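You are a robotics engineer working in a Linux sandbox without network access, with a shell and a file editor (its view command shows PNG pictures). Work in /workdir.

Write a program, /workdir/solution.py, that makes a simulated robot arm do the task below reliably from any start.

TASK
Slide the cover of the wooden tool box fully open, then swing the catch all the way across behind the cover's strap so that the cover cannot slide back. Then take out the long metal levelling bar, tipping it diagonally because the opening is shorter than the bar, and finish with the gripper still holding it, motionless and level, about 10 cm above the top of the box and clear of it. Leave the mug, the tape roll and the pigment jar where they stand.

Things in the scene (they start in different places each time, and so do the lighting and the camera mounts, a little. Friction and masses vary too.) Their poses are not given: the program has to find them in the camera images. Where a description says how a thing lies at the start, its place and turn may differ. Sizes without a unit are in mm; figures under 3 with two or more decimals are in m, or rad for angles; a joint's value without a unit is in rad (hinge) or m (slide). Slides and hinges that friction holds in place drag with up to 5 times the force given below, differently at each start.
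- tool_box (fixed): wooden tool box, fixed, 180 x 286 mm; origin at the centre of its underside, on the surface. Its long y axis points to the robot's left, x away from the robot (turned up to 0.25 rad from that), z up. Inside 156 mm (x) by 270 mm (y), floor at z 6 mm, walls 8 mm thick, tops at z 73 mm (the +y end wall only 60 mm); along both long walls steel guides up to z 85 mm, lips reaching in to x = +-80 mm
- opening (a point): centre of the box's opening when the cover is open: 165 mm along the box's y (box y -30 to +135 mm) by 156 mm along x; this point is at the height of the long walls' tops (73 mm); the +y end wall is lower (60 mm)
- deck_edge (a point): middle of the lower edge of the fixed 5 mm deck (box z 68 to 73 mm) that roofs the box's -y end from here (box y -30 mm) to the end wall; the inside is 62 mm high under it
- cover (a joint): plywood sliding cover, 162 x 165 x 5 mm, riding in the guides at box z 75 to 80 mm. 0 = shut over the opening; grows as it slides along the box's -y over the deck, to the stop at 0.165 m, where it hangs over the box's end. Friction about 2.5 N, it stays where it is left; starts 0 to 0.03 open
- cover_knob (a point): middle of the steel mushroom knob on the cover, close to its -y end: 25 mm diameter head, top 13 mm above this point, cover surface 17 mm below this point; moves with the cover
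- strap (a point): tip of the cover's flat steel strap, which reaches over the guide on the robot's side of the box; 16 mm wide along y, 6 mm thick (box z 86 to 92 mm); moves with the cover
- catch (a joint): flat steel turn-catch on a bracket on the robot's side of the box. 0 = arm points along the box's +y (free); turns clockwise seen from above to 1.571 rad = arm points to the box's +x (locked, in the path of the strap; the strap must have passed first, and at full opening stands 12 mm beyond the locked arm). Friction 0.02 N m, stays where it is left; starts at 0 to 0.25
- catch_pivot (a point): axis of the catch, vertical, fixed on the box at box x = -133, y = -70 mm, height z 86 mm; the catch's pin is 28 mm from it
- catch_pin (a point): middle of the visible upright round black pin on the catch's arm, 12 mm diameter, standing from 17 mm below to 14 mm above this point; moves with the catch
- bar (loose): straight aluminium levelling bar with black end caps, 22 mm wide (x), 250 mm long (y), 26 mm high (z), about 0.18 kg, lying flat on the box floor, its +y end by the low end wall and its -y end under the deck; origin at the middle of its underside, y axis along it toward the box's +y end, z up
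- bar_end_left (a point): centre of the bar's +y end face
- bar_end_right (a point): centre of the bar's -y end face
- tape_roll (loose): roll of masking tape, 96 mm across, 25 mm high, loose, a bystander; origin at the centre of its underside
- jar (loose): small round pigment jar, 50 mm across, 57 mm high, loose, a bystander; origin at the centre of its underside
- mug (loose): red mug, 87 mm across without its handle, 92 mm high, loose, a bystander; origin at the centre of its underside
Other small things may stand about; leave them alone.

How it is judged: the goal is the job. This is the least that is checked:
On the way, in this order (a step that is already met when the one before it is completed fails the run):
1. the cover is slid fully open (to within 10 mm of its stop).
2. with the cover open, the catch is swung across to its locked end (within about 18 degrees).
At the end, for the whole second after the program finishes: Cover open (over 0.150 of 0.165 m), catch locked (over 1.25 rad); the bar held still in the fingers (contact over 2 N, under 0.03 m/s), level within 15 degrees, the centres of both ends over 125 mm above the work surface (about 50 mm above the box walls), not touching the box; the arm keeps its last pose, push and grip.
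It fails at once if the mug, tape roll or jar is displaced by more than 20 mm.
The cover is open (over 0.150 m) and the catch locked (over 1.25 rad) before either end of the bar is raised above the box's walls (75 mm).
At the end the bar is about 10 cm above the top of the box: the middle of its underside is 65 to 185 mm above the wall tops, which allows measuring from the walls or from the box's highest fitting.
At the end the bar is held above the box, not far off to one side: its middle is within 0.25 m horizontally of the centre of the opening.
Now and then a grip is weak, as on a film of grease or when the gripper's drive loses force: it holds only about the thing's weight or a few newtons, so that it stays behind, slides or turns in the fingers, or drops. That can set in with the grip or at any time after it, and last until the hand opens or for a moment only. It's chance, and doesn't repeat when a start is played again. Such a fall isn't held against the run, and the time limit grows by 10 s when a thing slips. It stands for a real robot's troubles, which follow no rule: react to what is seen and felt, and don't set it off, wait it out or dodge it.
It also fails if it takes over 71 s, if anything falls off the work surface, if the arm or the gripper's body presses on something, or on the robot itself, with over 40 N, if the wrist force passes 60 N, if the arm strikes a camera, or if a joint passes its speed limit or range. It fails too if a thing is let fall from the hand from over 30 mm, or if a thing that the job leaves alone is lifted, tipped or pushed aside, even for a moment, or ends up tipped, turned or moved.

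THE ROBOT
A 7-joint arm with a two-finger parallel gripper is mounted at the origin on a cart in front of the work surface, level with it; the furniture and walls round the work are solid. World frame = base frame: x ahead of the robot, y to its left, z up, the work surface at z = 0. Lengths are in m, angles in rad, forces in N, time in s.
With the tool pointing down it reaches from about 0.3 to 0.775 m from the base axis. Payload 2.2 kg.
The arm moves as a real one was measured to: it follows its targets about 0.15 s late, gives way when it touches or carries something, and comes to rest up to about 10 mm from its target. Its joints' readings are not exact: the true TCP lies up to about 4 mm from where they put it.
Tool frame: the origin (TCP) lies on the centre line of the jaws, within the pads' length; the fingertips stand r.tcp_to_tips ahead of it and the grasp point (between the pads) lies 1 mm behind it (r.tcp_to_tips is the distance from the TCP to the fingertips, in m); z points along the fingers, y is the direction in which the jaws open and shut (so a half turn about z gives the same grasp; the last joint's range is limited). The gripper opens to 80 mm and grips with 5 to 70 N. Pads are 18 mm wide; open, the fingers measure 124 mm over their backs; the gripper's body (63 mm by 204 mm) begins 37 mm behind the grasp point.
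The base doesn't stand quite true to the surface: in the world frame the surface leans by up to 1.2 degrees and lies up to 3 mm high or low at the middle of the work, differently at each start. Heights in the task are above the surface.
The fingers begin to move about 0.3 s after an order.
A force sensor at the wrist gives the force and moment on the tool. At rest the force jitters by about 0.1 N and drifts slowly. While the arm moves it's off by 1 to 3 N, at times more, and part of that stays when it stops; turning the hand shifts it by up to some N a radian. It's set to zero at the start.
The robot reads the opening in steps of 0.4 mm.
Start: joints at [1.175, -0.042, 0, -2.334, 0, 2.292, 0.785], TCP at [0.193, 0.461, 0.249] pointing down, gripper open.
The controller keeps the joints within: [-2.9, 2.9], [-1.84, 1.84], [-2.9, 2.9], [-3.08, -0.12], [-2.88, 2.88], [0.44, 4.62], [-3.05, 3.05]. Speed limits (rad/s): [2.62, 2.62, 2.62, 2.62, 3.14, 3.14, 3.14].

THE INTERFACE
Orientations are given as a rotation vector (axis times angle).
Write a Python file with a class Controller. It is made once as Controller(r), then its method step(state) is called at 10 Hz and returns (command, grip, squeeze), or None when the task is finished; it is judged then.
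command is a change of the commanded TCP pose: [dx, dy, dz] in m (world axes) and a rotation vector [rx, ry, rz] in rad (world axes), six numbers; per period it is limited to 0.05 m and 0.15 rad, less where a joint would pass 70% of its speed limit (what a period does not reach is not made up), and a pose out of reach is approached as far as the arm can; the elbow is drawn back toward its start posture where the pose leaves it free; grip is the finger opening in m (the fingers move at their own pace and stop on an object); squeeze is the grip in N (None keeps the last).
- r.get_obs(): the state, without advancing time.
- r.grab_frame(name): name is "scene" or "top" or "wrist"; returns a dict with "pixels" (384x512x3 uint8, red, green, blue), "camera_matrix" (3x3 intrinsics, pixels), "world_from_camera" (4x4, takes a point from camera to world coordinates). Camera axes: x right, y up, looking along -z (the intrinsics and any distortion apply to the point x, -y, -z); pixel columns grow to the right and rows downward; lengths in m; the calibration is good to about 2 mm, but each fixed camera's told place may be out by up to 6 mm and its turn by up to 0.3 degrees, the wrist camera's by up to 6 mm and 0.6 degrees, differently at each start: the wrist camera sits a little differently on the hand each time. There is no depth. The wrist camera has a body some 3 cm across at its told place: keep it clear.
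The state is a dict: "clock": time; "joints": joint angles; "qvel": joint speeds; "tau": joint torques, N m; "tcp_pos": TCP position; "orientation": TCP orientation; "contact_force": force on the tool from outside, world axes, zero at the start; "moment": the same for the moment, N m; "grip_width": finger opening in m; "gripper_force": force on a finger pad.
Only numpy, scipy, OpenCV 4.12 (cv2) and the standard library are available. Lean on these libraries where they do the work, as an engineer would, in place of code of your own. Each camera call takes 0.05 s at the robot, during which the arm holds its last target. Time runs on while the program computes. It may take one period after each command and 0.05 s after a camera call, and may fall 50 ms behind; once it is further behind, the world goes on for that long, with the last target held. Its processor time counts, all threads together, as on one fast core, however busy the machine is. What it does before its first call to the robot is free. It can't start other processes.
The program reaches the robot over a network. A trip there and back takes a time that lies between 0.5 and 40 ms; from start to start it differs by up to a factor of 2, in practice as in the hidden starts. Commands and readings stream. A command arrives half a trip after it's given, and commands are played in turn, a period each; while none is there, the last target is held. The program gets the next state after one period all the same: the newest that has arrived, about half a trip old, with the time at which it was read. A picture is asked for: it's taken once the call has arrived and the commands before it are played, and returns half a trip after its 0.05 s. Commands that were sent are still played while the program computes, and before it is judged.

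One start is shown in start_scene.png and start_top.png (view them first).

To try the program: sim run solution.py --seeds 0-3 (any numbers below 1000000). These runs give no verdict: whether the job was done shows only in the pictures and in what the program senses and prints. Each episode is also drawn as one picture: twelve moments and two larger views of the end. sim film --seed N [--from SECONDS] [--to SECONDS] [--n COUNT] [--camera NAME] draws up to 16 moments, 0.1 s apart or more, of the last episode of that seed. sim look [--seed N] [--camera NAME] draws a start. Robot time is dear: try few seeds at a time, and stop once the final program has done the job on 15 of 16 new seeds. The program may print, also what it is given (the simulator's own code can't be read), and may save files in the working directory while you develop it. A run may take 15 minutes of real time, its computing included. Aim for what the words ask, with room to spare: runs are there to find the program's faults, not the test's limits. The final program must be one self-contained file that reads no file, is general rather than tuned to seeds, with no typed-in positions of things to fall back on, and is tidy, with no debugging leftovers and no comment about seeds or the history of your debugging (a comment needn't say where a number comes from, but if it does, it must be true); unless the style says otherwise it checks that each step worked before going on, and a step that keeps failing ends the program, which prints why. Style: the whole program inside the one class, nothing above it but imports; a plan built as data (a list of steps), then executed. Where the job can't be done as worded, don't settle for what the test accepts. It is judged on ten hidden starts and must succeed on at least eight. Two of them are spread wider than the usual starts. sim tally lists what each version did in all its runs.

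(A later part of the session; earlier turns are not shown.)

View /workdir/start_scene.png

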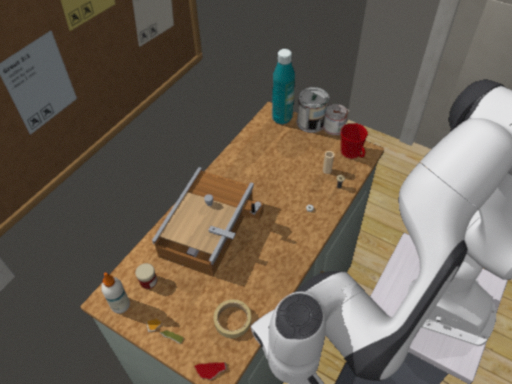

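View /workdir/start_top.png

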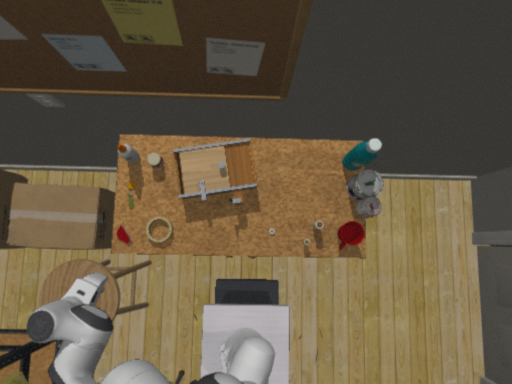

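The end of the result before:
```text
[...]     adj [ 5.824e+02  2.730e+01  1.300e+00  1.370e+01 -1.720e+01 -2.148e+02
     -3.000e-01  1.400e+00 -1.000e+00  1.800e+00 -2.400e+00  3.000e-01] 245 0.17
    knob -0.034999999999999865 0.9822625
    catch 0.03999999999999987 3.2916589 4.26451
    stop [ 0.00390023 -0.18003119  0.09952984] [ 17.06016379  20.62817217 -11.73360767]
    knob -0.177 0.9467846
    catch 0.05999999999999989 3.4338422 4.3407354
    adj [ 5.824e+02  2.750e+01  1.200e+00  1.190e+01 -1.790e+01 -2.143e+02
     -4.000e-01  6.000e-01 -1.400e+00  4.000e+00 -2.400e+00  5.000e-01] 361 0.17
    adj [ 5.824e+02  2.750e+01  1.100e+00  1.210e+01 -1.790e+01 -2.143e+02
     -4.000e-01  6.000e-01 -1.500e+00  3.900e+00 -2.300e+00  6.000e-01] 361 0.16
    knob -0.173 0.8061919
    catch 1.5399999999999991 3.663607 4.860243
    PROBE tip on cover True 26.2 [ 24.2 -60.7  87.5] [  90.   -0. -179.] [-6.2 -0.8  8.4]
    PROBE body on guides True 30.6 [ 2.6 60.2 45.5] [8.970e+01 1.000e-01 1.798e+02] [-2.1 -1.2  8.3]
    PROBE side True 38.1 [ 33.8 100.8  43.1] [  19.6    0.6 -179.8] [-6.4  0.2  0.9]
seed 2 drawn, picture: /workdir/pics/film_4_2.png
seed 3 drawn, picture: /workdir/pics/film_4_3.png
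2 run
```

```bash
cd /workdir; cat > u.py <<'E'
import pickle,numpy as np,cv2
from scipy.spatial.transform import Rotation as R
np.set_printoptions(suppress=True,linewidth=200,precision=1)
def load(t):
    F,L=[],[];f=open(f'd/{t}.pkl','rb')
    while True:
        try:k,v=pickle.load(f)
        except Exception:break
        if k=='frame': v['image']=v['pixels'].astype(np.float32);F.append(v)
        else:L.append(v)
    return F,L
def mont(I,name='a.png',n=3,s=1.3):
    I=[cv2.resize(i[...,::-1],None,fx=s,fy=s,interpolation=cv2.INTER_CUBIC) for i in I]
    while len(I)%n:I.append(I[0]*0)
    cv2.imwrite(name,np.vstack([np.hstack(I[i:i+n]) for i in range(0,len(I),n)]))
def eul(T):
    e=np.degrees(R.from_matrix(T[:3,:3]).as_euler('ZYX'));e[2]=e[2]%360-180;return e
def dump(t,a,b,k=1):
    for l in load(t)[1][::k]:
        if a<=l['clock']<=b:
            B=np.linalg.inv(l['box']);g=B@l['goal'];p=B@l['tcp'];f=lambda v:' '.join('%6.1f'%x for x in v)
            print('%5.1f'%l['clock'],'g',f(g[:3,3]*1e3),'p',f(p[:3,3]*1e3),'e',f(eul(p)),'tr',f(B[:3,:3]@l['trim'][:3]*1e3),f(np.degrees(B[:3,:3]@l['trim'][3:])),'F',f(B[:3,:3]@l['contact_force']),'M',' '.join('%5.2f'%x for x in B[:3,:3]@l['moment']),'w %.1f %.1f'%(l['grip_width']*1e3,l['gripper_force']))
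E
python3 -c "
from u import *
I=[]
for t in ('3b13','226e'):
  F,L=load(t);I+=[F[i]['pixels'] for i in (4,5,7,8,9,11)]
mont(I)
dump('226e',2.5,22,2);dump('226e',28.5,31);dump('226e',35.5,38.5)
"; python3 -c "import mujoco; print(mujoco.__version__)"
```

View /workdir/a.png

```text
  2.7 g    0.0   30.0  320.0 p    7.9   34.9  315.5 e   90.7    1.3    1.5 tr    8.4    6.4   -3.2   -0.8    2.9    1.5 F   -0.0    0.5   -1.3 M  0.03 -0.03  0.00 w 80.1 0.0
  2.9 g    2.5   31.9  317.4 p   11.0   39.2  313.1 e   90.4    1.6    2.4 tr    6.2    4.3   -2.0   -0.5    2.4    1.2 F    0.3   -0.0   -0.3 M  0.01 -0.03 -0.00 w 80.1 0.0
  3.1 g   -2.8   29.6  315.4 p   11.7   38.2  312.4 e   90.3    1.3    2.5 tr    1.2    0.5    1.1    0.0    1.3    0.5 F   -0.5    0.2   -0.2 M  0.04 -0.05  0.02 w 80.1 0.0
  3.3 g  -12.2   25.4  311.9 p    8.2   32.7  312.0 e   86.5    1.1    2.6 tr   -4.6   -1.6    3.8    0.7   -0.3   -1.0 F    1.2   -1.0   -0.4 M  0.01 -0.07  0.01 w 80.1 0.0
  3.5 g  -22.7   20.8  307.9 p   -3.0   27.1  312.5 e   76.7   -0.8    0.8 tr   -9.1   -2.1    4.5    1.2   -1.9   -2.8 F   -0.5    0.8   -0.3 M -0.05 -0.04  0.00 w 80.1 0.0
  3.7 g  -33.2   16.2  303.9 p  -19.6   22.6  310.0 e   63.1   -4.2   -1.5 tr  -10.3   -2.5    4.0    1.2   -3.0   -4.3 F    0.4   -0.7    1.3 M -0.10  0.10 -0.01 w 80.1 0.0
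  3.9 g  -43.7   11.5  299.9 p  -35.4   18.0  305.1 e   49.1   -7.7   -3.1 tr   -8.1   -2.9    3.6    1.0   -3.1   -4.9 F    0.2    0.9    1.2 M -0.11  0.21 -0.01 w 80.1 0.0
  4.1 g  -54.2    6.9  296.0 p  -46.6   13.2  300.2 e   35.4  -10.9   -3.5 tr   -4.8   -3.2    4.0    0.9   -2.8   -4.9 F    0.8   -0.2   -0.8 M -0.09  0.31 -0.01 w 80.1 0.0
  4.3 g  -63.7    2.8  292.4 p  -54.5    8.2  296.1 e   22.3  -13.5   -2.9 tr   -2.6   -3.4    4.5    0.9   -2.4   -4.5 F    0.2   -2.0   -1.2 M -0.06  0.37 -0.01 w 80.1 0.0
  4.5 g  -68.9    0.5  290.4 p  -62.0    3.8  292.5 e    9.9  -15.6   -1.6 tr   -2.1   -3.4    4.9    1.0   -2.3   -4.1 F   -0.9    0.2   -0.5 M -0.02  0.42 -0.02 w 80.1 0.0
  4.7 g  -70.0    0.0  290.0 p  -68.5    0.7  290.8 e    1.1  -16.9   -0.2 tr   -2.0   -3.4    5.0    1.0   -2.2   -3.8 F    0.1   -0.3   -0.5 M  0.00  0.45 -0.02 w 80.1 0.0
  4.9 g  -70.0    0.0  290.0 p  -71.5   -1.0  290.7 e   -2.8  -17.5    0.6 tr   -2.0   -3.4    5.0    1.0   -2.2   -3.8 F   -0.1   -0.6   -0.5 M  0.02  0.47 -0.01 w 80.1 0.0
  5.1 g  -70.0    0.0  290.0 p  -71.4   -1.5  291.1 e   -3.5  -17.6    0.8 tr   -2.0   -3.4    5.0    1.0   -2.2   -3.8 F    0.5   -0.8   -0.1 M  0.02  0.45 -0.01 w 80.1 0.0
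  5.4 g  -64.3   -3.3  277.5 p  -71.6   -1.9  292.0 e   -3.5  -17.5    0.3 tr   -1.1   -2.5    4.4    0.6   -2.0   -1.8 F    0.2   -0.5    0.0 M  0.03  0.44 -0.00 w 80.1 0.0
  5.6 g  -50.2  -10.2  246.3 p  -72.7   -4.0  288.6 e   -3.2  -17.1    0.1 tr    1.6   -1.5    1.5    0.3   -1.4    0.2 F   -0.3   -0.4    0.8 M  0.05  0.46 -0.01 w 80.1 0.0
  5.8 g  -30.1  -20.1  201.8 p  -69.1  -11.3  265.2 e   -1.4  -14.5   -0.6 tr    9.4    0.2   -4.2    0.5   -0.6    1.3 F   -1.3   -0.6   -0.1 M  0.04  0.45 -0.01 w 65.8 0.0
  6.0 g  -12.1  -29.0  161.7 p  -47.0  -21.3  221.9 e   -0.0   -9.8   -0.4 tr   14.8    1.8  -10.0    0.7    0.2    1.6 F   -2.3   -1.5   -0.6 M -0.00  0.30 -0.01 w 50.7 0.0
  6.2 g   -2.0  -34.0  139.5 p  -14.2  -29.2  169.4 e    0.7   -5.7   -0.2 tr   14.1    2.8  -11.2    0.8    1.2    1.3 F    0.3   -2.5   -0.0 M  0.01  0.07 -0.00 w 49.9 0.0
  6.4 g    0.0  -35.0  135.0 p    4.5  -34.6  130.6 e    0.8   -1.8   -0.5 tr    9.7    4.0   -4.5    1.0    1.9    0.8 F    1.3    0.6   -2.8 M -0.01  0.01 -0.00 w 49.9 0.0
  6.6 g    0.0  -35.0  135.0 p   10.5  -33.2  124.8 e    0.5    0.3   -0.3 tr    3.6    3.4    2.5    1.2    1.9    0.4 F    0.4   -0.6    1.0 M  0.01 -0.03 -0.00 w 49.9 0.0
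  6.8 g    0.0  -35.0  135.0 p    9.9  -31.4  130.2 e    0.4    0.9   -0.0 tr   -2.6    1.4    6.2    1.3    1.5    0.2 F    0.3   -0.7   -0.6 M  0.01 -0.02 -0.00 w 49.9 0.0
  7.0 g    0.0  -35.0  135.0 p    5.9  -32.7  135.0 e    0.3    1.0    0.1 tr   -7.1   -0.2    6.7    1.2    0.9   -0.0 F    1.0   -0.6   -0.2 M -0.00 -0.04 -0.01 w 49.9 0.0
  7.2 g    0.0  -35.0  135.0 p   -1.8  -34.8  137.1 e    0.2    1.3    0.2 tr   -7.1   -0.7    5.7    1.1    0.2   -0.2 F   -0.0   -0.8   -0.3 M -0.01 -0.02 -0.00 w 49.9 0.0
  7.4 g    0.0  -35.0  132.1 p   -6.2  -35.4  137.6 e    0.2    1.5    0.3 tr   -3.8   -0.4    4.2    1.0   -0.7   -0.3 F   -0.2   -0.7   -0.5 M -0.01 -0.00 -0.00 w 49.9 0.0
  7.6 g    0.0  -35.0  117.5 p   -5.6  -35.2  136.8 e    0.2    0.9    0.4 tr   -0.3   -0.3    2.5    0.8   -1.3   -0.4 F    0.2   -0.8    0.2 M -0.01 -0.04 -0.01 w 49.9 0.0
  7.8 g    0.0  -35.0  102.9 p   -6.5  -35.5  130.5 e    0.2    0.1    0.4 tr    3.4   -0.0   -1.9    0.5   -1.5   -0.5 F   -0.3   -2.3    1.0 M -0.01  0.01 -0.01 w 49.9 0.0
  8.0 g    0.0  -35.0  100.0 p   -6.3  -35.9  109.8 e    0.1   -0.2    0.3 tr    7.2    0.4   -5.6    0.3   -1.4   -0.6 F   -0.6   -0.9   -0.2 M -0.02  0.02 -0.00 w 49.9 0.0
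  8.2 g    0.0  -35.0  100.0 p   -2.8  -35.4   95.8 e   -0.0   -0.4    0.1 tr    9.6    0.8   -4.0    0.2   -1.2   -0.6 F   -0.5   -1.1   -1.0 M -0.01  0.03 -0.00 w 49.9 0.0
  8.4 g    0.0  -35.0  100.0 p    3.4  -34.1   97.5 e   -0.2   -0.9    0.3 tr    8.4    0.4   -1.9    0.1   -0.7   -0.6 F    0.1   -1.4    0.4 M -0.00  0.00 -0.01 w 45.4 0.0
  8.6 g    0.0  -35.0  100.0 p    5.3  -34.2   98.9 e   -0.2   -1.1    0.3 tr    5.4   -0.2   -1.2   -0.1   -0.1   -0.4 F   -1.3   -6.5    1.4 M -1.48  0.37 -0.01 w 26.1 3.9
  8.8 g    0.0  -38.1  100.0 p    5.2  -35.1   98.7 e   -0.2   -1.0    0.3 tr    2.2   -0.2   -0.4   -0.3    0.5   -0.3 F   -0.4   -1.4    2.7 M -0.28  0.10 -0.06 w 24.2 30.0
  9.0 g   -0.0  -53.6  100.0 p    5.1  -35.2   98.7 e   -0.2   -1.0    0.2 tr   -0.9   -0.6    0.4   -0.4    1.1   -0.2 F    3.6    1.2   -0.7 M  0.33 -0.64 -0.09 w 24.2 30.0
  9.2 g    0.0  -72.1  100.0 p    5.1  -37.1   98.6 e   -0.4   -0.8    0.3 tr   -3.9   -5.8    1.2   -0.6    1.7    0.0 F    2.7    8.1    2.5 M  1.63 -0.51  0.02 w 24.2 30.0
  9.4 g    0.0  -90.7  100.0 p    5.0  -56.3   98.7 e   -0.8   -0.0    0.1 tr   -6.9  -13.4    2.0   -0.7    1.8    0.5 F    1.4    7.6    2.2 M  1.74 -0.42  0.17 w 24.2 30.0
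  9.6 g    0.0 -109.3  100.0 p    4.7  -84.8   98.8 e   -0.6    0.3    0.1 tr   -9.8  -15.6    2.8   -0.7    1.6    0.9 F    5.0    6.7    0.7 M  1.69 -1.12  0.09 w 24.2 30.0
  9.8 g   -0.0 -127.9  100.0 p    4.4 -107.7   98.9 e   -0.4    0.5    0.0 tr  -12.2  -14.0    3.5   -0.8    1.4    1.2 F    8.3    7.2   -2.0 M  1.65 -1.93 -0.04 w 24.2 30.0
 10.0 g    0.0 -146.4  100.0 p    4.2 -124.6   99.0 e   -0.3    0.5    0.0 tr  -12.6  -12.4    4.0   -0.8    1.1    1.4 F   11.7    6.9   -5.2 M  1.67 -2.59 -0.13 w 24.2 30.0
 10.2 g    0.0 -161.9  100.0 p    4.1 -141.2   99.1 e   -0.2    0.4   -0.0 tr  -12.7  -11.9    4.5   -0.8    0.8    1.5 F   11.6    7.3   -4.2 M  1.71 -2.61 -0.18 w 24.2 30.0
 10.4 g    0.0 -166.0  100.0 p    4.1 -158.3   99.3 e   -0.1    0.1   -0.1 tr  -12.7  -11.9    5.0   -0.7    0.7    1.6 F   12.1    7.1   -5.6 M  1.69 -2.64 -0.21 w 24.2 30.0
 10.6 g    0.0 -170.8  100.0 p    4.0 -166.4   99.3 e   -0.0   -0.0   -0.1 tr  -12.9  -10.9    5.3   -0.6    0.7    1.6 F   12.5    6.5   -5.4 M  1.64 -2.66 -0.25 w 24.2 30.0
 10.8 g    0.0 -176.7  100.0 p    4.0 -167.6   99.3 e    0.0   -0.0   -0.1 tr  -12.9  -11.0    5.7   -0.5    0.8    1.6 F   12.6    7.4   -6.0 M  1.74 -2.73 -0.29 w 24.2 30.0
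 11.0 g    0.0 -182.5  100.0 p    4.0 -173.7   99.5 e    0.0   -0.1   -0.2 tr  -12.7  -11.5    6.0   -0.5    0.8    1.6 F   15.5    7.0   -9.6 M  1.71 -3.15 -0.28 w 24.2 30.0
 11.2 g    0.0 -188.3  100.0 p    3.9 -179.5   99.6 e    0.0   -0.2   -0.1 tr  -12.7  -11.7    6.2   -0.4    1.0    1.5 F   16.5   12.6  -12.3 M  2.96 -3.55 -0.37 w 24.2 30.0
 11.4 g    0.0 -194.2  100.0 p    3.9 -179.7   99.5 e    0.1   -0.2   -0.0 tr  -12.1  -14.5    6.4   -0.3    1.1    1.5 F   16.9   14.3  -11.5 M  3.11 -3.56 -0.39 w 24.2 30.0
 11.6 g    0.7 -194.2   99.9 p    3.9 -180.0   99.5 e    0.2   -0.3    0.1 tr    0.0    0.0    0.0   -0.3    1.2    1.4 F   17.1   20.6  -11.7 M  4.41 -3.61 -0.48 w 24.2 30.0
 11.8 g    3.3 -182.9   99.6 p    4.3 -179.5   99.5 e    0.3   -0.3    0.3 tr    0.0    0.0    0.0   -0.3    1.2    1.4 F    5.1    9.0   -3.4 M  1.85 -1.11 -0.41 w 24.2 30.0
 12.0 g    3.9 -180.0   99.5 p    4.3 -179.0   99.5 e    0.3   -0.3    0.3 tr    0.0    0.0    0.0   -0.3    1.2    1.4 F    3.8    1.5   -2.8 M  0.26 -0.76 -0.39 w 24.2 30.0
 12.2 g    3.9 -180.0   99.5 p    4.4 -178.9   99.5 e    0.5   -0.3    0.2 tr    0.0    0.0    0.0   -0.3    1.2    1.4 F    2.9   -0.5   -2.9 M -0.03 -0.69 -0.47 w 24.2 30.0
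 12.4 g    3.9 -180.0   99.5 p    3.6 -178.9   99.2 e    0.7   -0.1    0.1 tr    0.0    0.0    0.0   -0.3    1.2    1.4 F    0.2   -0.5    0.1 M -0.01  0.02 -0.00 w 29.1 0.0
 12.6 g    3.9 -180.0  109.5 p    2.9 -178.8   98.9 e    1.0    0.2    0.0 tr    0.6   -0.7    0.4   -0.4    1.1    0.9 F    0.0   -0.6    0.1 M -0.00  0.01 -0.00 w 47.6 0.0
 12.8 g    3.9 -180.0  129.5 p    5.0 -178.8  101.1 e    1.0    0.1    0.0 tr    0.4   -1.5    2.5   -0.4    1.0    0.3 F    0.1   -0.8   -0.7 M  0.00  0.01 -0.01 w 49.9 0.0
 13.0 g    3.9 -180.0  146.2 p    9.3 -178.3  117.4 e    0.9   -0.1    0.1 tr   -2.2   -2.4    7.0   -0.4    1.1   -0.3 F    0.5   -0.2   -0.8 M  0.00 -0.02  0.01 w 49.9 0.0
 13.2 g    1.3 -176.8  153.5 p    9.3 -178.3  144.1 e    0.4   -0.1    0.3 tr   -5.6   -3.5    7.7   -0.5    1.2   -0.6 F   -0.4   -0.4    0.2 M -0.00 -0.01  0.00 w 49.9 0.0
 13.4 g  -11.4 -160.8  173.6 p    4.7 -178.9  157.1 e   -0.0    0.3    0.3 tr   -7.4   -3.7    4.4   -0.7    1.1   -0.7 F    0.1   -1.0    0.8 M  0.01 -0.03  0.01 w 49.9 0.0
 13.6 g  -34.4 -132.0  209.8 p   -4.8 -171.1  163.6 e   -0.3    0.6    0.2 tr   -8.7   -0.9    5.3   -0.8    0.7   -0.5 F    0.3   -2.4   -3.2 M -0.11 -0.04 -0.00 w 49.9 0.0
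 13.8 g  -52.3 -109.6  237.9 p  -20.5 -140.6  193.0 e    0.0    0.6    0.3 tr  -12.6    0.5    9.4   -1.0    0.3   -0.5 F   -0.3   -2.4    0.5 M -0.03 -0.05  0.00 w 49.9 0.0
 14.0 g  -60.0 -100.0  250.0 p  -46.6 -108.1  236.9 e    0.3    0.2    0.2 tr  -14.7   -2.4    8.5   -1.1    0.2   -0.6 F   -1.7    1.1    1.5 M  0.10  0.02 -0.01 w 49.9 0.0
 14.2 g  -60.0 -100.0  250.0 p  -67.8  -99.5  258.2 e   -0.0   -0.2   -0.1 tr  -14.7   -2.4    8.5   -1.1    0.2   -0.6 F   -1.0   -0.2   -0.2 M  0.04  0.08 -0.01 w 49.9 0.0
 14.4 g  -60.0 -100.0  250.0 p  -73.4 -100.1  257.3 e   -0.2   -0.0   -0.2 tr  -14.7   -2.4    8.5   -1.1    0.2   -0.6 F    0.2   -1.0   -0.6 M -0.00  0.01 -0.01 w 49.9 0.0
 14.6 g  -61.8  -98.6  247.4 p  -73.6 -100.2  257.0 e   -0.2    0.0   -0.2 tr  -10.6   -2.4    6.4   -1.0    0.1   -0.6 F   -0.1   -0.8   -0.2 M  0.00  0.00 -0.01 w 49.9 0.0
 14.9 g  -70.7  -91.3  234.2 p  -73.9 -100.2  256.7 e   -0.2    0.1   -0.2 tr   -2.6   -2.1    1.9   -0.9    0.1   -0.3 F   -0.1   -1.3    0.3 M -0.01 -0.02 -0.01 w 49.9 0.0
 15.1 g  -86.7  -78.3  210.6 p  -77.7  -95.4  246.4 e    2.4    1.0   -0.4 tr    3.9   -0.9   -3.3   -0.7   -0.3    1.1 F   -0.2   -2.1    0.3 M -0.01 -0.02 -0.02 w 45.4 0.0
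 15.3 g -104.6  -63.8  184.4 p  -84.0  -83.5  218.9 e   10.9    1.4   -0.1 tr    6.1    0.1   -5.5   -0.4   -1.1    2.9 F   -0.4   -2.1   -0.0 M -0.00 -0.06 -0.01 w 35.2 0.0
 15.5 g -120.6  -50.7  160.8 p  -97.3  -67.5  186.4 e   23.1    1.1    0.1 tr    4.9    0.4   -3.5   -0.2   -1.8    4.5 F    0.1   -0.2   -0.8 M  0.02 -0.03 -0.02 w 35.2 0.0
 15.7 g -129.5  -43.5  147.6 p -114.4  -53.1  162.1 e   35.6    0.4    0.0 tr    3.1    0.2   -0.9   -0.0   -2.1    5.1 F    1.3    1.5   -0.2 M  0.03  0.02  0.00 w 35.2 0.0
 15.9 g -131.3  -42.1  145.0 p -127.3  -44.8  149.4 e   44.3   -0.3   -0.3 tr    2.6   -0.0    0.1    0.0   -1.9    4.4 F    0.1   -0.3   -0.9 M  0.01  0.06  0.02 w 35.2 0.0
 16.1 g -131.3  -42.1  145.0 p -131.6  -42.4  145.8 e   47.8   -0.5   -0.5 tr    2.7    0.2   -0.2    0.0   -1.5    2.8 F   -0.7   -0.3   -1.0 M -0.01  0.06  0.01 w 35.2 0.0
 16.3 g -131.3  -42.1  145.0 p -131.6  -42.4  145.8 e   47.9   -0.5   -0.5 tr    2.9    0.4   -0.6    0.0   -1.0    1.1 F    0.2   -0.3   -0.1 M -0.02  0.04 -0.01 w 35.2 0.0
 16.5 g -131.3  -42.1  145.0 p -131.6  -42.4  145.8 e   47.5   -0.5   -0.5 tr    3.1    0.6   -1.1    0.0   -0.6   -0.5 F   -0.0   -0.3   -0.2 M -0.02  0.04  0.00 w 35.2 0.0
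 16.7 g -131.3  -42.1  142.3 p -131.6  -42.5  145.8 e   46.0   -0.6   -0.5 tr    3.2    0.9   -1.6   -0.0   -0.1   -1.3 F    0.1   -0.5    0.3 M -0.02  0.05 -0.01 w 35.2 0.0
 16.9 g -131.3  -42.1  129.0 p -131.9  -42.6  145.1 e   44.9   -0.5   -0.5 tr    3.5    1.2   -2.2   -0.0    0.3   -1.4 F    0.1    0.2   -0.4 M -0.01  0.03  0.00 w 35.2 0.0
 17.1 g -131.3  -42.1  115.7 p -134.8  -42.9  136.9 e   44.5    0.4    0.1 tr    5.0    1.6   -4.2    0.0    0.3   -1.2 F   -0.4    0.3    0.6 M -0.01  0.03 -0.00 w 35.2 0.0
 17.3 g -131.3  -42.1  113.0 p -135.1  -42.6  120.6 e   44.4    0.9    0.6 tr    7.4    2.0   -6.2    0.1   -0.3   -0.8 F    0.7   -0.8   -1.9 M -0.01 -0.00 -0.01 w 35.2 0.0
 17.5 g -131.3  -42.1  113.0 p -131.3  -41.5  109.1 e   44.4    0.6    0.6 tr    8.1    1.9   -4.7    0.2   -0.9   -0.4 F    0.5   -0.5   -1.1 M -0.01 -0.00  0.00 w 35.2 0.0
 17.7 g -131.3  -42.1  113.0 p -128.2  -40.7  108.7 e   44.4    0.1    0.3 tr    6.5    1.2   -1.9    0.1   -1.1   -0.1 F    0.7   -0.6   -0.1 M -0.01 -0.00 -0.00 w 30.2 0.0
 17.9 g -131.3  -42.1  113.0 p -127.9  -38.1  109.1 e   44.7   -0.1    0.2 tr    4.4   -0.5    0.5    0.0   -1.2    0.2 F   -0.4   -4.2   -3.3 M -1.40 -0.17  0.04 w 11.7 5.2
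 18.1 g -128.0  -42.5  113.0 p -127.9  -38.4  109.1 e   44.7   -0.1    0.1 tr    2.4   -2.7    2.8   -0.1   -1.2    0.4 F   -0.6    1.9   -0.6 M  0.50  0.17 -0.04 w 11.7 6.0
 18.3 g -121.6  -44.5  113.0 p -127.8  -38.5  109.2 e   44.7   -0.1    0.1 tr    1.1   -5.0    5.1   -0.2   -1.2    0.6 F   -1.6    4.5   -1.9 M  0.96  0.39 -0.05 w 11.7 6.0
 18.5 g -115.9  -47.9  113.0 p -127.5  -38.7  109.5 e   44.7   -0.1    0.1 tr    2.8   -7.8    7.2   -0.3   -1.2    0.8 F   -3.0    8.4   -5.0 M  1.79  0.60 -0.08 w 11.7 6.0
 18.7 g -111.1  -52.6  113.0 p -124.8  -39.6  110.9 e   45.0   -0.3   -0.1 tr    7.1  -11.9    8.8   -0.4   -1.1    0.8 F   -2.9   12.1   -9.0 M  2.46  0.48 -0.07 w 11.7 6.0
 18.9 g -107.6  -58.3  113.0 p -113.4  -48.5  116.4 e   45.1   -1.1   -0.8 tr    8.7  -13.4    7.6   -0.5   -0.4    0.8 F   -0.3    7.4   -7.6 M  1.56  0.06 -0.01 w 11.7 6.0
 19.1 g -105.6  -64.7  113.0 p -105.4  -62.2  118.6 e   44.9   -1.0   -1.0 tr    7.2  -11.2    4.4   -0.5    0.5    0.8 F    0.1    4.1   -4.6 M  0.98  0.22 -0.05 w 11.7 6.0
 19.3 g -105.1  -70.3  113.0 p -103.6  -67.4  118.4 e   45.0   -0.4   -0.6 tr    5.6   -8.2    1.2   -0.4    1.0    0.8 F   -1.6    4.0   -0.6 M  0.92  0.32 -0.06 w 11.7 6.0
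 19.5 g -105.0  -71.4  113.0 p -103.4  -68.2  118.2 e   45.2   -0.0   -0.4 tr    4.5   -7.9   -2.0   -0.3    1.2    0.7 F   -1.6    7.1    2.2 M  1.49  0.39 -0.06 w 11.7 6.0
 19.7 g -105.0  -71.4  113.0 p -103.5  -68.2  118.0 e   45.4    0.0   -0.4 tr    3.6   -9.6   -5.0   -0.1    1.4    0.5 F   -1.5    7.5    4.9 M  1.65  0.36 -0.07 w 11.7 6.0
 19.9 g -105.0  -71.4  113.0 p -103.5  -68.3  117.9 e   45.4   -0.0   -0.3 tr    3.6   -9.6   -5.0   -0.1    1.4    0.5 F   -1.3    9.0    7.6 M  1.99  0.37 -0.07 w 11.7 6.0
 20.1 g -105.0  -71.4  113.0 p -103.5  -68.3  117.9 e   45.3   -0.1   -0.2 tr    3.6   -9.6   -5.0   -0.1    1.4    0.5 F   -1.6    9.1    7.7 M  1.96  0.39 -0.06 w 11.7 6.0
 20.3 g -105.0  -71.4  116.3 p -105.1  -78.5  111.5 e   44.9    0.6    0.2 tr    3.6   -7.5   -4.6   -0.0    1.2    0.5 F    0.4   -1.2   -0.5 M -0.10  0.02 -0.01 w 25.7 0.0
 20.5 g -105.0  -71.4  133.0 p -104.2  -80.9  109.6 e   44.9    0.8    0.3 tr    3.5   -1.6   -1.9    0.2    0.7    0.6 F    0.0   -0.7   -0.2 M -0.03  0.03 -0.00 w 29.9 0.0
 20.7 g -105.0  -71.4  153.0 p  -99.1  -76.1  116.1 e   45.3    0.2   -0.0 tr    0.9    2.1    4.3    0.3    0.5    0.5 F   -0.0   -1.1   -1.2 M -0.00  0.03 -0.00 w 29.9 0.0
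 20.9 g -105.0  -71.4  163.0 p  -96.0  -71.1  140.7 e   45.9   -0.3   -0.3 tr   -4.4    2.5    9.9    0.3    0.7    0.0 F    0.6    0.2    0.5 M -0.00  0.02 -0.00 w 29.9 0.0
 21.1 g  -96.9  -62.7  176.5 p  -99.4  -69.8  166.9 e   46.0   -0.2   -0.1 tr   -8.5    1.6    8.5    0.2    0.9   -0.6 F   -0.2   -0.5   -0.2 M -0.03  0.02 -0.01 w 29.9 0.0
 21.3 g  -77.9  -42.4  207.9 p -103.4  -66.0  177.2 e   46.6   -0.1   -0.0 tr   -7.7    1.6    4.6    0.2    1.0   -0.4 F   -0.2    0.2   -1.3 M -0.08  0.09 -0.03 w 29.9 0.0
 21.5 g  -50.7  -13.4  252.7 p  -91.3  -48.4  197.3 e   52.1   -0.5   -0.3 tr   -3.1    1.8    4.8    0.1    1.2    1.2 F   -0.6    1.3   -0.3 M -0.07  0.12 -0.02 w 44.2 0.0
 21.7 g  -26.3   12.6  293.1 p  -62.8  -20.1  242.6 e   63.8   -1.1   -0.8 tr    0.5    1.6    5.0   -0.2    1.8    3.4 F   -0.5   -0.2    1.2 M -0.04  0.03 -0.00 w 63.9 0.0
 21.9 g  -12.7   27.1  315.5 p  -38.3    7.7  294.3 e   77.7   -1.1   -1.0 tr    4.2    1.2    0.1   -0.7    2.6    5.0 F    1.9   -0.2    1.8 M -0.01  0.04  0.02 w 79.4 0.0
 28.5 g    0.0   60.0   58.0 p    3.1   61.1   56.4 e   90.0    0.2   -0.5 tr   -2.7   -0.9    5.8   -0.3   -1.7    0.1 F   -0.1    0.2   -0.4 M -0.02  0.04  0.00 w 34.4 0.0
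 28.6 g    0.0   60.0   58.0 p    1.3   60.7   58.4 e   90.0    0.2   -0.5 tr   -3.1   -1.1    5.7   -0.2   -1.5    0.1 F   -0.3   -0.2   -0.8 M -0.02  0.04  0.00 w 44.6 0.0
 28.7 g    0.0   60.0   58.0 p   -0.1   60.2   59.8 e   90.0    0.2   -0.5 tr   -3.1   -1.2    5.2   -0.2   -1.3    0.1 F    0.2   -0.1    0.1 M -0.04  0.05  0.00 w 54.4 0.0
 28.8 g    0.0   60.0   58.0 p   -1.1   59.8   60.3 e   90.0    0.2   -0.5 tr   -2.8   -1.1    4.5   -0.1   -1.2    0.1 F   -0.3    0.0   -0.3 M -0.04  0.04  0.01 w 64.6 0.0
 28.9 g    0.0   60.0   58.0 p   -1.7   59.6   60.1 e   90.0    0.2   -0.4 tr   -2.3   -1.0    3.8   -0.0   -1.1    0.1 F   -0.2   -0.2   -0.5 M -0.04  0.04  0.01 w 74.5 0.0
 29.0 g    0.0   60.0   58.0 p   -1.9   59.5   59.9 e   90.0    0.2   -0.4 tr   -1.7   -0.9    3.3    0.0   -0.9    0.1 F    0.0   -0.3   -0.1 M -0.03  0.03  0.00 w 79.4 0.0
 29.1 g    0.0   60.0   58.0 p   -1.9   59.5   59.9 e   90.0    0.2   -0.4 tr   -1.1   -0.7    2.7    0.1   -0.8    0.1 F   -0.1    0.2   -0.1 M -0.03  0.03  0.01 w 79.8 0.0
 29.2 g    0.0   60.0   58.0 p   -1.9   59.5   59.9 e   90.0    0.2   -0.4 tr   -0.6   -0.6    2.1    0.2   -0.7    0.0 F   -0.0    0.1   -0.2 M -0.03  0.03  0.01 w 80.1 0.0
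 29.3 g    0.0   60.0   58.0 p   -1.9   59.5   59.9 e   90.0    0.2   -0.4 tr   -0.0   -0.4    1.5    0.2   -0.6    0.0 F    0.1   -0.2   -0.0 M -0.03  0.03 -0.01 w 80.1 0.0
 29.4 g   -0.0   60.0   57.4 p   -1.9   59.5   59.9 e   90.0    0.2   -0.4 tr    0.5   -0.3    1.0    0.3   -0.4    0.0 F    0.3    0.1   -0.1 M -0.04  0.04  0.00 w 80.1 0.0
 29.5 g    0.0   60.0   56.1 p   -1.9   59.5   59.9 e   90.0    0.2   -0.4 tr    1.1   -0.1    0.4    0.3   -0.3    0.0 F   -0.1    0.1   -0.2 M -0.03  0.03 -0.01 w 80.1 0.0
 29.6 g   -0.0   60.0   54.1 p   -1.9   59.5   59.9 e   90.0    0.2   -0.4 tr    1.7    0.0   -0.3    0.4   -0.2    0.0 F    0.2    0.2   -0.2 M -0.03  0.03 -0.00 w 80.1 0.0
 29.7 g   -0.0   60.0   52.2 p   -1.9   59.5   59.9 e   90.0    0.2   -0.4 tr    2.2    0.2   -1.2    0.5   -0.1    0.0 F   -0.1    0.2    0.1 M -0.02  0.02  0.00 w 80.1 0.0
 29.8 g   -0.0   60.0   50.2 p   -2.2   59.3   59.1 e   90.0    0.2   -0.3 tr    2.9    0.4   -2.4    0.6    0.0    0.0 F    0.2    0.2   -0.2 M -0.02  0.01 -0.00 w 80.1 0.0
 29.9 g    0.0   60.0   48.3 p   -3.1   58.7   56.8 e   90.0    0.3   -0.1 tr    3.8    0.8   -3.5    0.6    0.1    0.0 F    0.7   -0.1    0.5 M -0.03  0.03 -0.00 w 80.1 0.0
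 30.0 g    0.0   60.0   46.3 p   -3.6   58.2   53.8 e   90.0    0.4    0.1 tr    4.9    1.3   -4.3    0.8    0.1    0.0 F    0.0    0.5    0.5 M -0.03  0.04 -0.01 w 80.1 0.0
 30.1 g   -0.0   60.0   44.4 p   -3.2   58.0   50.7 e   89.9    0.4    0.2 tr    5.9    1.9   -4.7    0.9   -0.0    0.1 F    0.4    0.0   -0.1 M -0.03  0.02 -0.01 w 80.1 0.0
 30.2 g    0.0   60.0   42.4 p   -2.3   58.2   47.8 e   89.9    0.5    0.4 tr    6.6    2.4   -4.9    1.0   -0.1    0.1 F   -0.3   -0.2    0.4 M -0.03  0.02 -0.00 w 80.1 0.0
 30.3 g    0.0   60.0   40.5 p   -0.5   58.9   46.4 e   89.8    0.4    0.3 tr    6.7    2.8   -5.2    1.2   -0.2    0.2 F   -0.7   -0.7    2.2 M -0.06 -0.13 -0.02 w 80.1 0.0
 30.4 g   -0.0   60.0   38.6 p    1.0   59.5   46.1 e   89.8    0.3    0.1 tr    6.4    2.9   -6.0    1.3   -0.3    0.2 F   -0.1   -0.6    3.6 M -0.08 -0.18 -0.02 w 80.1 0.0
 30.5 g    0.0   60.0   36.6 p    2.0   59.9   45.8 e   89.7    0.2   -0.0 tr    5.8    3.0   -7.3    1.3   -0.2    0.3 F   -1.3   -0.8    5.7 M -0.12 -0.27 -0.04 w 80.1 0.0
 30.6 g    0.0   60.0   39.0 p    2.6   60.2   45.5 e   89.7    0.1   -0.2 tr    5.0    2.9   -9.1    1.4   -0.2    0.4 F   -1.8   -1.1    8.2 M -0.22  0.21 -0.06 w 80.1 0.0
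 30.7 g   -0.0   60.0   43.7 p    2.6   60.3   45.4 e   89.8    0.0   -0.2 tr    4.2    2.8  -11.4    1.4   -0.1    0.5 F   -2.3   -1.4   11.8 M -0.26  0.12 -0.09 w 80.1 0.0
 30.8 g    0.0   60.0   50.9 p    2.7   60.3   45.4 e   89.8   -0.0   -0.2 tr    3.4    2.7  -13.7    1.4   -0.0    0.5 F   -2.4   -1.2   11.2 M -0.26 -0.01 -0.11 w 80.1 0.0
 30.9 g    0.0   60.0   55.6 p    2.7   60.4   45.5 e   89.8   -0.1   -0.2 tr    2.6    2.6  -14.9    1.3    0.0    0.6 F   -1.7   -1.1    9.2 M -0.24 -0.19 -0.13 w 80.1 0.0
 35.5 g   -0.0  100.0   43.0 p    2.7  101.1   41.2 e   20.4   -0.4    0.0 tr    3.6    0.7   -0.0    0.1   -0.5   -0.5 F    0.0   -0.5    0.1 M -0.01  0.03 -0.00 w 0.4 0.0
 35.6 g   -0.0  100.0   43.0 p    2.6  101.2   41.1 e   20.2   -0.4    0.0 tr    2.9    0.4    0.5    0.1   -0.4   -0.5 F   -0.2   -0.4    0.2 M  0.00  0.02 -0.00 w 0.4 0.0
 35.7 g   -0.0  100.0   43.0 p    2.6  101.2   41.1 e   20.0   -0.4   -0.0 tr    2.1    0.0    1.1    0.1   -0.3   -0.5 F    0.3   -0.5    0.1 M -0.01  0.02 -0.00 w 0.4 0.0
 35.8 g    0.6  100.0   43.0 p    2.6  101.2   41.0 e   19.9   -0.4   -0.0 tr    1.3   -0.3    1.7    0.0   -0.2   -0.5 F    0.5   -0.3   -0.1 M -0.01  0.02 -0.01 w 0.4 0.0
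 35.9 g    1.9  100.0   43.0 p    2.6  101.1   41.0 e   19.9   -0.4   -0.0 tr    0.5   -0.6    2.3   -0.0   -0.1   -0.5 F    0.3   -0.1    0.1 M -0.00  0.03 -0.01 w 0.4 0.0
 36.0 g    3.8  100.0   43.0 p    2.6  101.0   40.9 e   19.9   -0.4   -0.0 tr   -0.1   -0.9    2.9   -0.0    0.0   -0.4 F    0.4   -0.3    0.1 M  0.00  0.02 -0.01 w 0.4 0.0
 36.1 g    5.7  100.0   43.0 p    2.7  100.6   40.9 e   19.9   -0.4   -0.0 tr   -0.6   -1.1    3.5   -0.1    0.1   -0.4 F    0.4   -0.2   -0.2 M  0.00  0.02 -0.00 w 0.4 0.0
 36.2 g    7.6  100.0   43.0 p    3.1  100.0   41.1 e   19.9   -0.4   -0.0 tr   -0.6   -1.1    4.1   -0.1    0.3   -0.3 F    0.1   -0.4    0.2 M -0.01  0.04 -0.00 w 0.4 0.0
 36.3 g    9.5  100.0   43.0 p    4.3   99.7   41.8 e   19.9   -0.5   -0.0 tr   -0.5   -1.0    4.5   -0.1    0.4   -0.3 F    0.2    0.1   -0.2 M -0.01  0.04 -0.01 w 0.4 0.0
 36.4 g   11.4  100.0   43.0 p    6.1   99.6   42.9 e   20.0   -0.7   -0.0 tr   -0.3   -0.9    4.5   -0.2    0.6   -0.3 F    0.2   -0.7   -0.5 M -0.01  0.02 -0.00 w 0.4 0.0
 36.5 g   13.3  100.0   43.0 p    7.7   99.6   44.2 e   20.0   -0.7    0.0 tr   -0.1   -0.8    4.1   -0.3    0.8   -0.2 F    0.1   -0.7   -0.3 M -0.01  0.03 -0.00 w 0.4 0.0
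 36.6 g   15.2  100.0   43.0 p    9.2   99.6   45.6 e   20.0   -0.6    0.0 tr    0.3   -0.7    3.4   -0.3    0.9   -0.2 F   -0.3   -0.2    0.4 M -0.02  0.02 -0.00 w 0.4 0.0
 36.7 g   17.1  100.0   43.0 p   10.5   99.4   47.0 e   20.0   -0.4    0.1 tr    0.9   -0.5    2.2   -0.4    1.0   -0.2 F    0.2   -0.2    0.0 M -0.00  0.02 -0.01 w 0.4 0.0
 36.8 g   19.0  100.0   43.0 p   11.6   99.2   48.3 e   20.0   -0.2    0.1 tr    1.7   -0.2    0.6   -0.4    1.1   -0.2 F   -0.1   -0.4    0.0 M -0.00  0.01 -0.00 w 0.4 0.0
 36.9 g   21.0  100.0   43.0 p   12.9   99.0   49.3 e   20.0   -0.0    0.1 tr    2.7    0.1   -1.3   -0.5    1.1   -0.2 F   -0.0   -0.3    0.3 M -0.01  0.02 -0.00 w 0.4 0.0
 37.0 g   22.9  100.0   43.0 p   14.8   98.9   48.9 e   20.0    0.1    0.1 tr    3.7    0.4   -3.1   -0.5    1.0   -0.2 F   -0.0   -1.0    0.6 M -0.01  0.01 -0.00 w 0.4 0.0
 37.1 g   24.8  100.0   43.0 p   17.1   99.0   47.1 e   20.0    0.2    0.0 tr    4.6    0.7   -4.3   -0.5    1.0   -0.2 F    1.4   -0.8   -0.0 M  0.00  0.01 -0.01 w 0.4 0.0
 37.2 g   26.7  100.0   43.0 p   19.8   99.2   44.8 e   20.1    0.2    0.0 tr    5.2    0.9   -4.8   -0.5    0.9   -0.2 F    0.4   -0.0   -0.3 M -0.00  0.01 -0.01 w 0.4 0.0
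 37.3 g   28.6  100.0   43.0 p   22.8   99.6   42.7 e   20.1    0.1   -0.0 tr    5.5    1.1   -4.7   -0.4    0.9   -0.2 F    0.5    0.4    0.4 M  0.00  0.00 -0.01 w 0.4 0.0
 37.4 g   30.5  100.0   43.0 p   25.7  100.0   41.3 e   20.1    0.1   -0.0 tr    5.5    1.1   -4.2   -0.4    0.9   -0.2 F    0.8    0.1    0.2 M  0.00  0.00 -0.01 w 0.4 0.0
 37.5 g   32.4  100.0   43.0 p   28.5  100.3   40.9 e   20.1    0.0   -0.0 tr    5.2    1.0   -3.6   -0.4    0.9   -0.2 F    0.7   -0.2    0.3 M  0.01  0.00 -0.01 w 0.4 0.0
 37.6 g   34.3  100.0   43.0 p   30.8  100.5   41.2 e   20.0    0.0   -0.0 tr    4.8    0.8   -3.1   -0.4    0.9   -0.2 F    0.1   -0.8   -0.2 M  0.00  0.00 -0.01 w 0.4 0.0
 37.7 g   36.2  100.0   43.0 p   32.8  100.5   41.9 e   20.0   -0.0   -0.0 tr    4.4    0.6   -2.8   -0.4    0.9   -0.2 F    0.1   -0.5    0.1 M  0.00  0.01 -0.00 w 0.4 0.0
 37.8 g   38.1  100.0   43.0 p   33.3  100.6   42.4 e   19.9    0.2    0.0 tr    4.5    0.5   -2.6   -0.4    0.9   -0.1 F   -2.0   -0.3    0.5 M -0.02  0.36 -0.18 w 0.4 0.0
 37.9 g   39.4  100.0   43.0 p   33.4  100.6   42.7 e   19.9    0.3    0.1 tr    5.0    0.3   -2.5   -0.4    0.7   -0.1 F   -2.9   -0.1    0.4 M -0.02  0.51 -0.25 w 0.4 0.0
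 38.0 g   40.0  100.0   43.0 p   33.6  100.6   43.0 e   19.7    0.5    0.1 tr    6.1    0.1   -2.5   -0.4    0.6    0.0 F   -4.4   -0.2    0.7 M -0.01  0.75 -0.36 w 0.4 0.0
 38.1 g   37.8  100.0   43.0 p   33.8  100.8   43.1 e   19.6    0.6    0.2 tr    7.6   -0.1   -2.5   -0.3    0.4    0.2 F   -5.9   -0.1    0.9 M -0.02  0.97 -0.47 w 0.4 0.0
 38.2 g   33.3  100.0   43.0 p   34.0  100.9   43.3 e   19.4    0.7    0.2 tr    9.3   -0.4   -2.6   -0.3    0.2    0.4 F   -6.7    0.2    1.3 M -0.03  1.16 -0.57 w 0.4 0.0
 38.3 g   26.7  100.0   43.0 p   34.1  101.0   43.2 e   19.3    0.7    0.2 tr   10.7   -0.7   -2.7   -0.3   -0.0    0.6 F   -7.1    0.1    1.5 M -0.05  1.15 -0.57 w 0.4 0.0
 38.4 g   20.0  100.0   43.0 p   34.0  100.9   43.1 e   19.4    0.7    0.2 tr   11.2   -1.0   -2.7   -0.3   -0.2    0.8 F   -7.0   -0.2    2.0 M -0.17  1.07 -0.59 w 0.4 0.0
3.10.0
```

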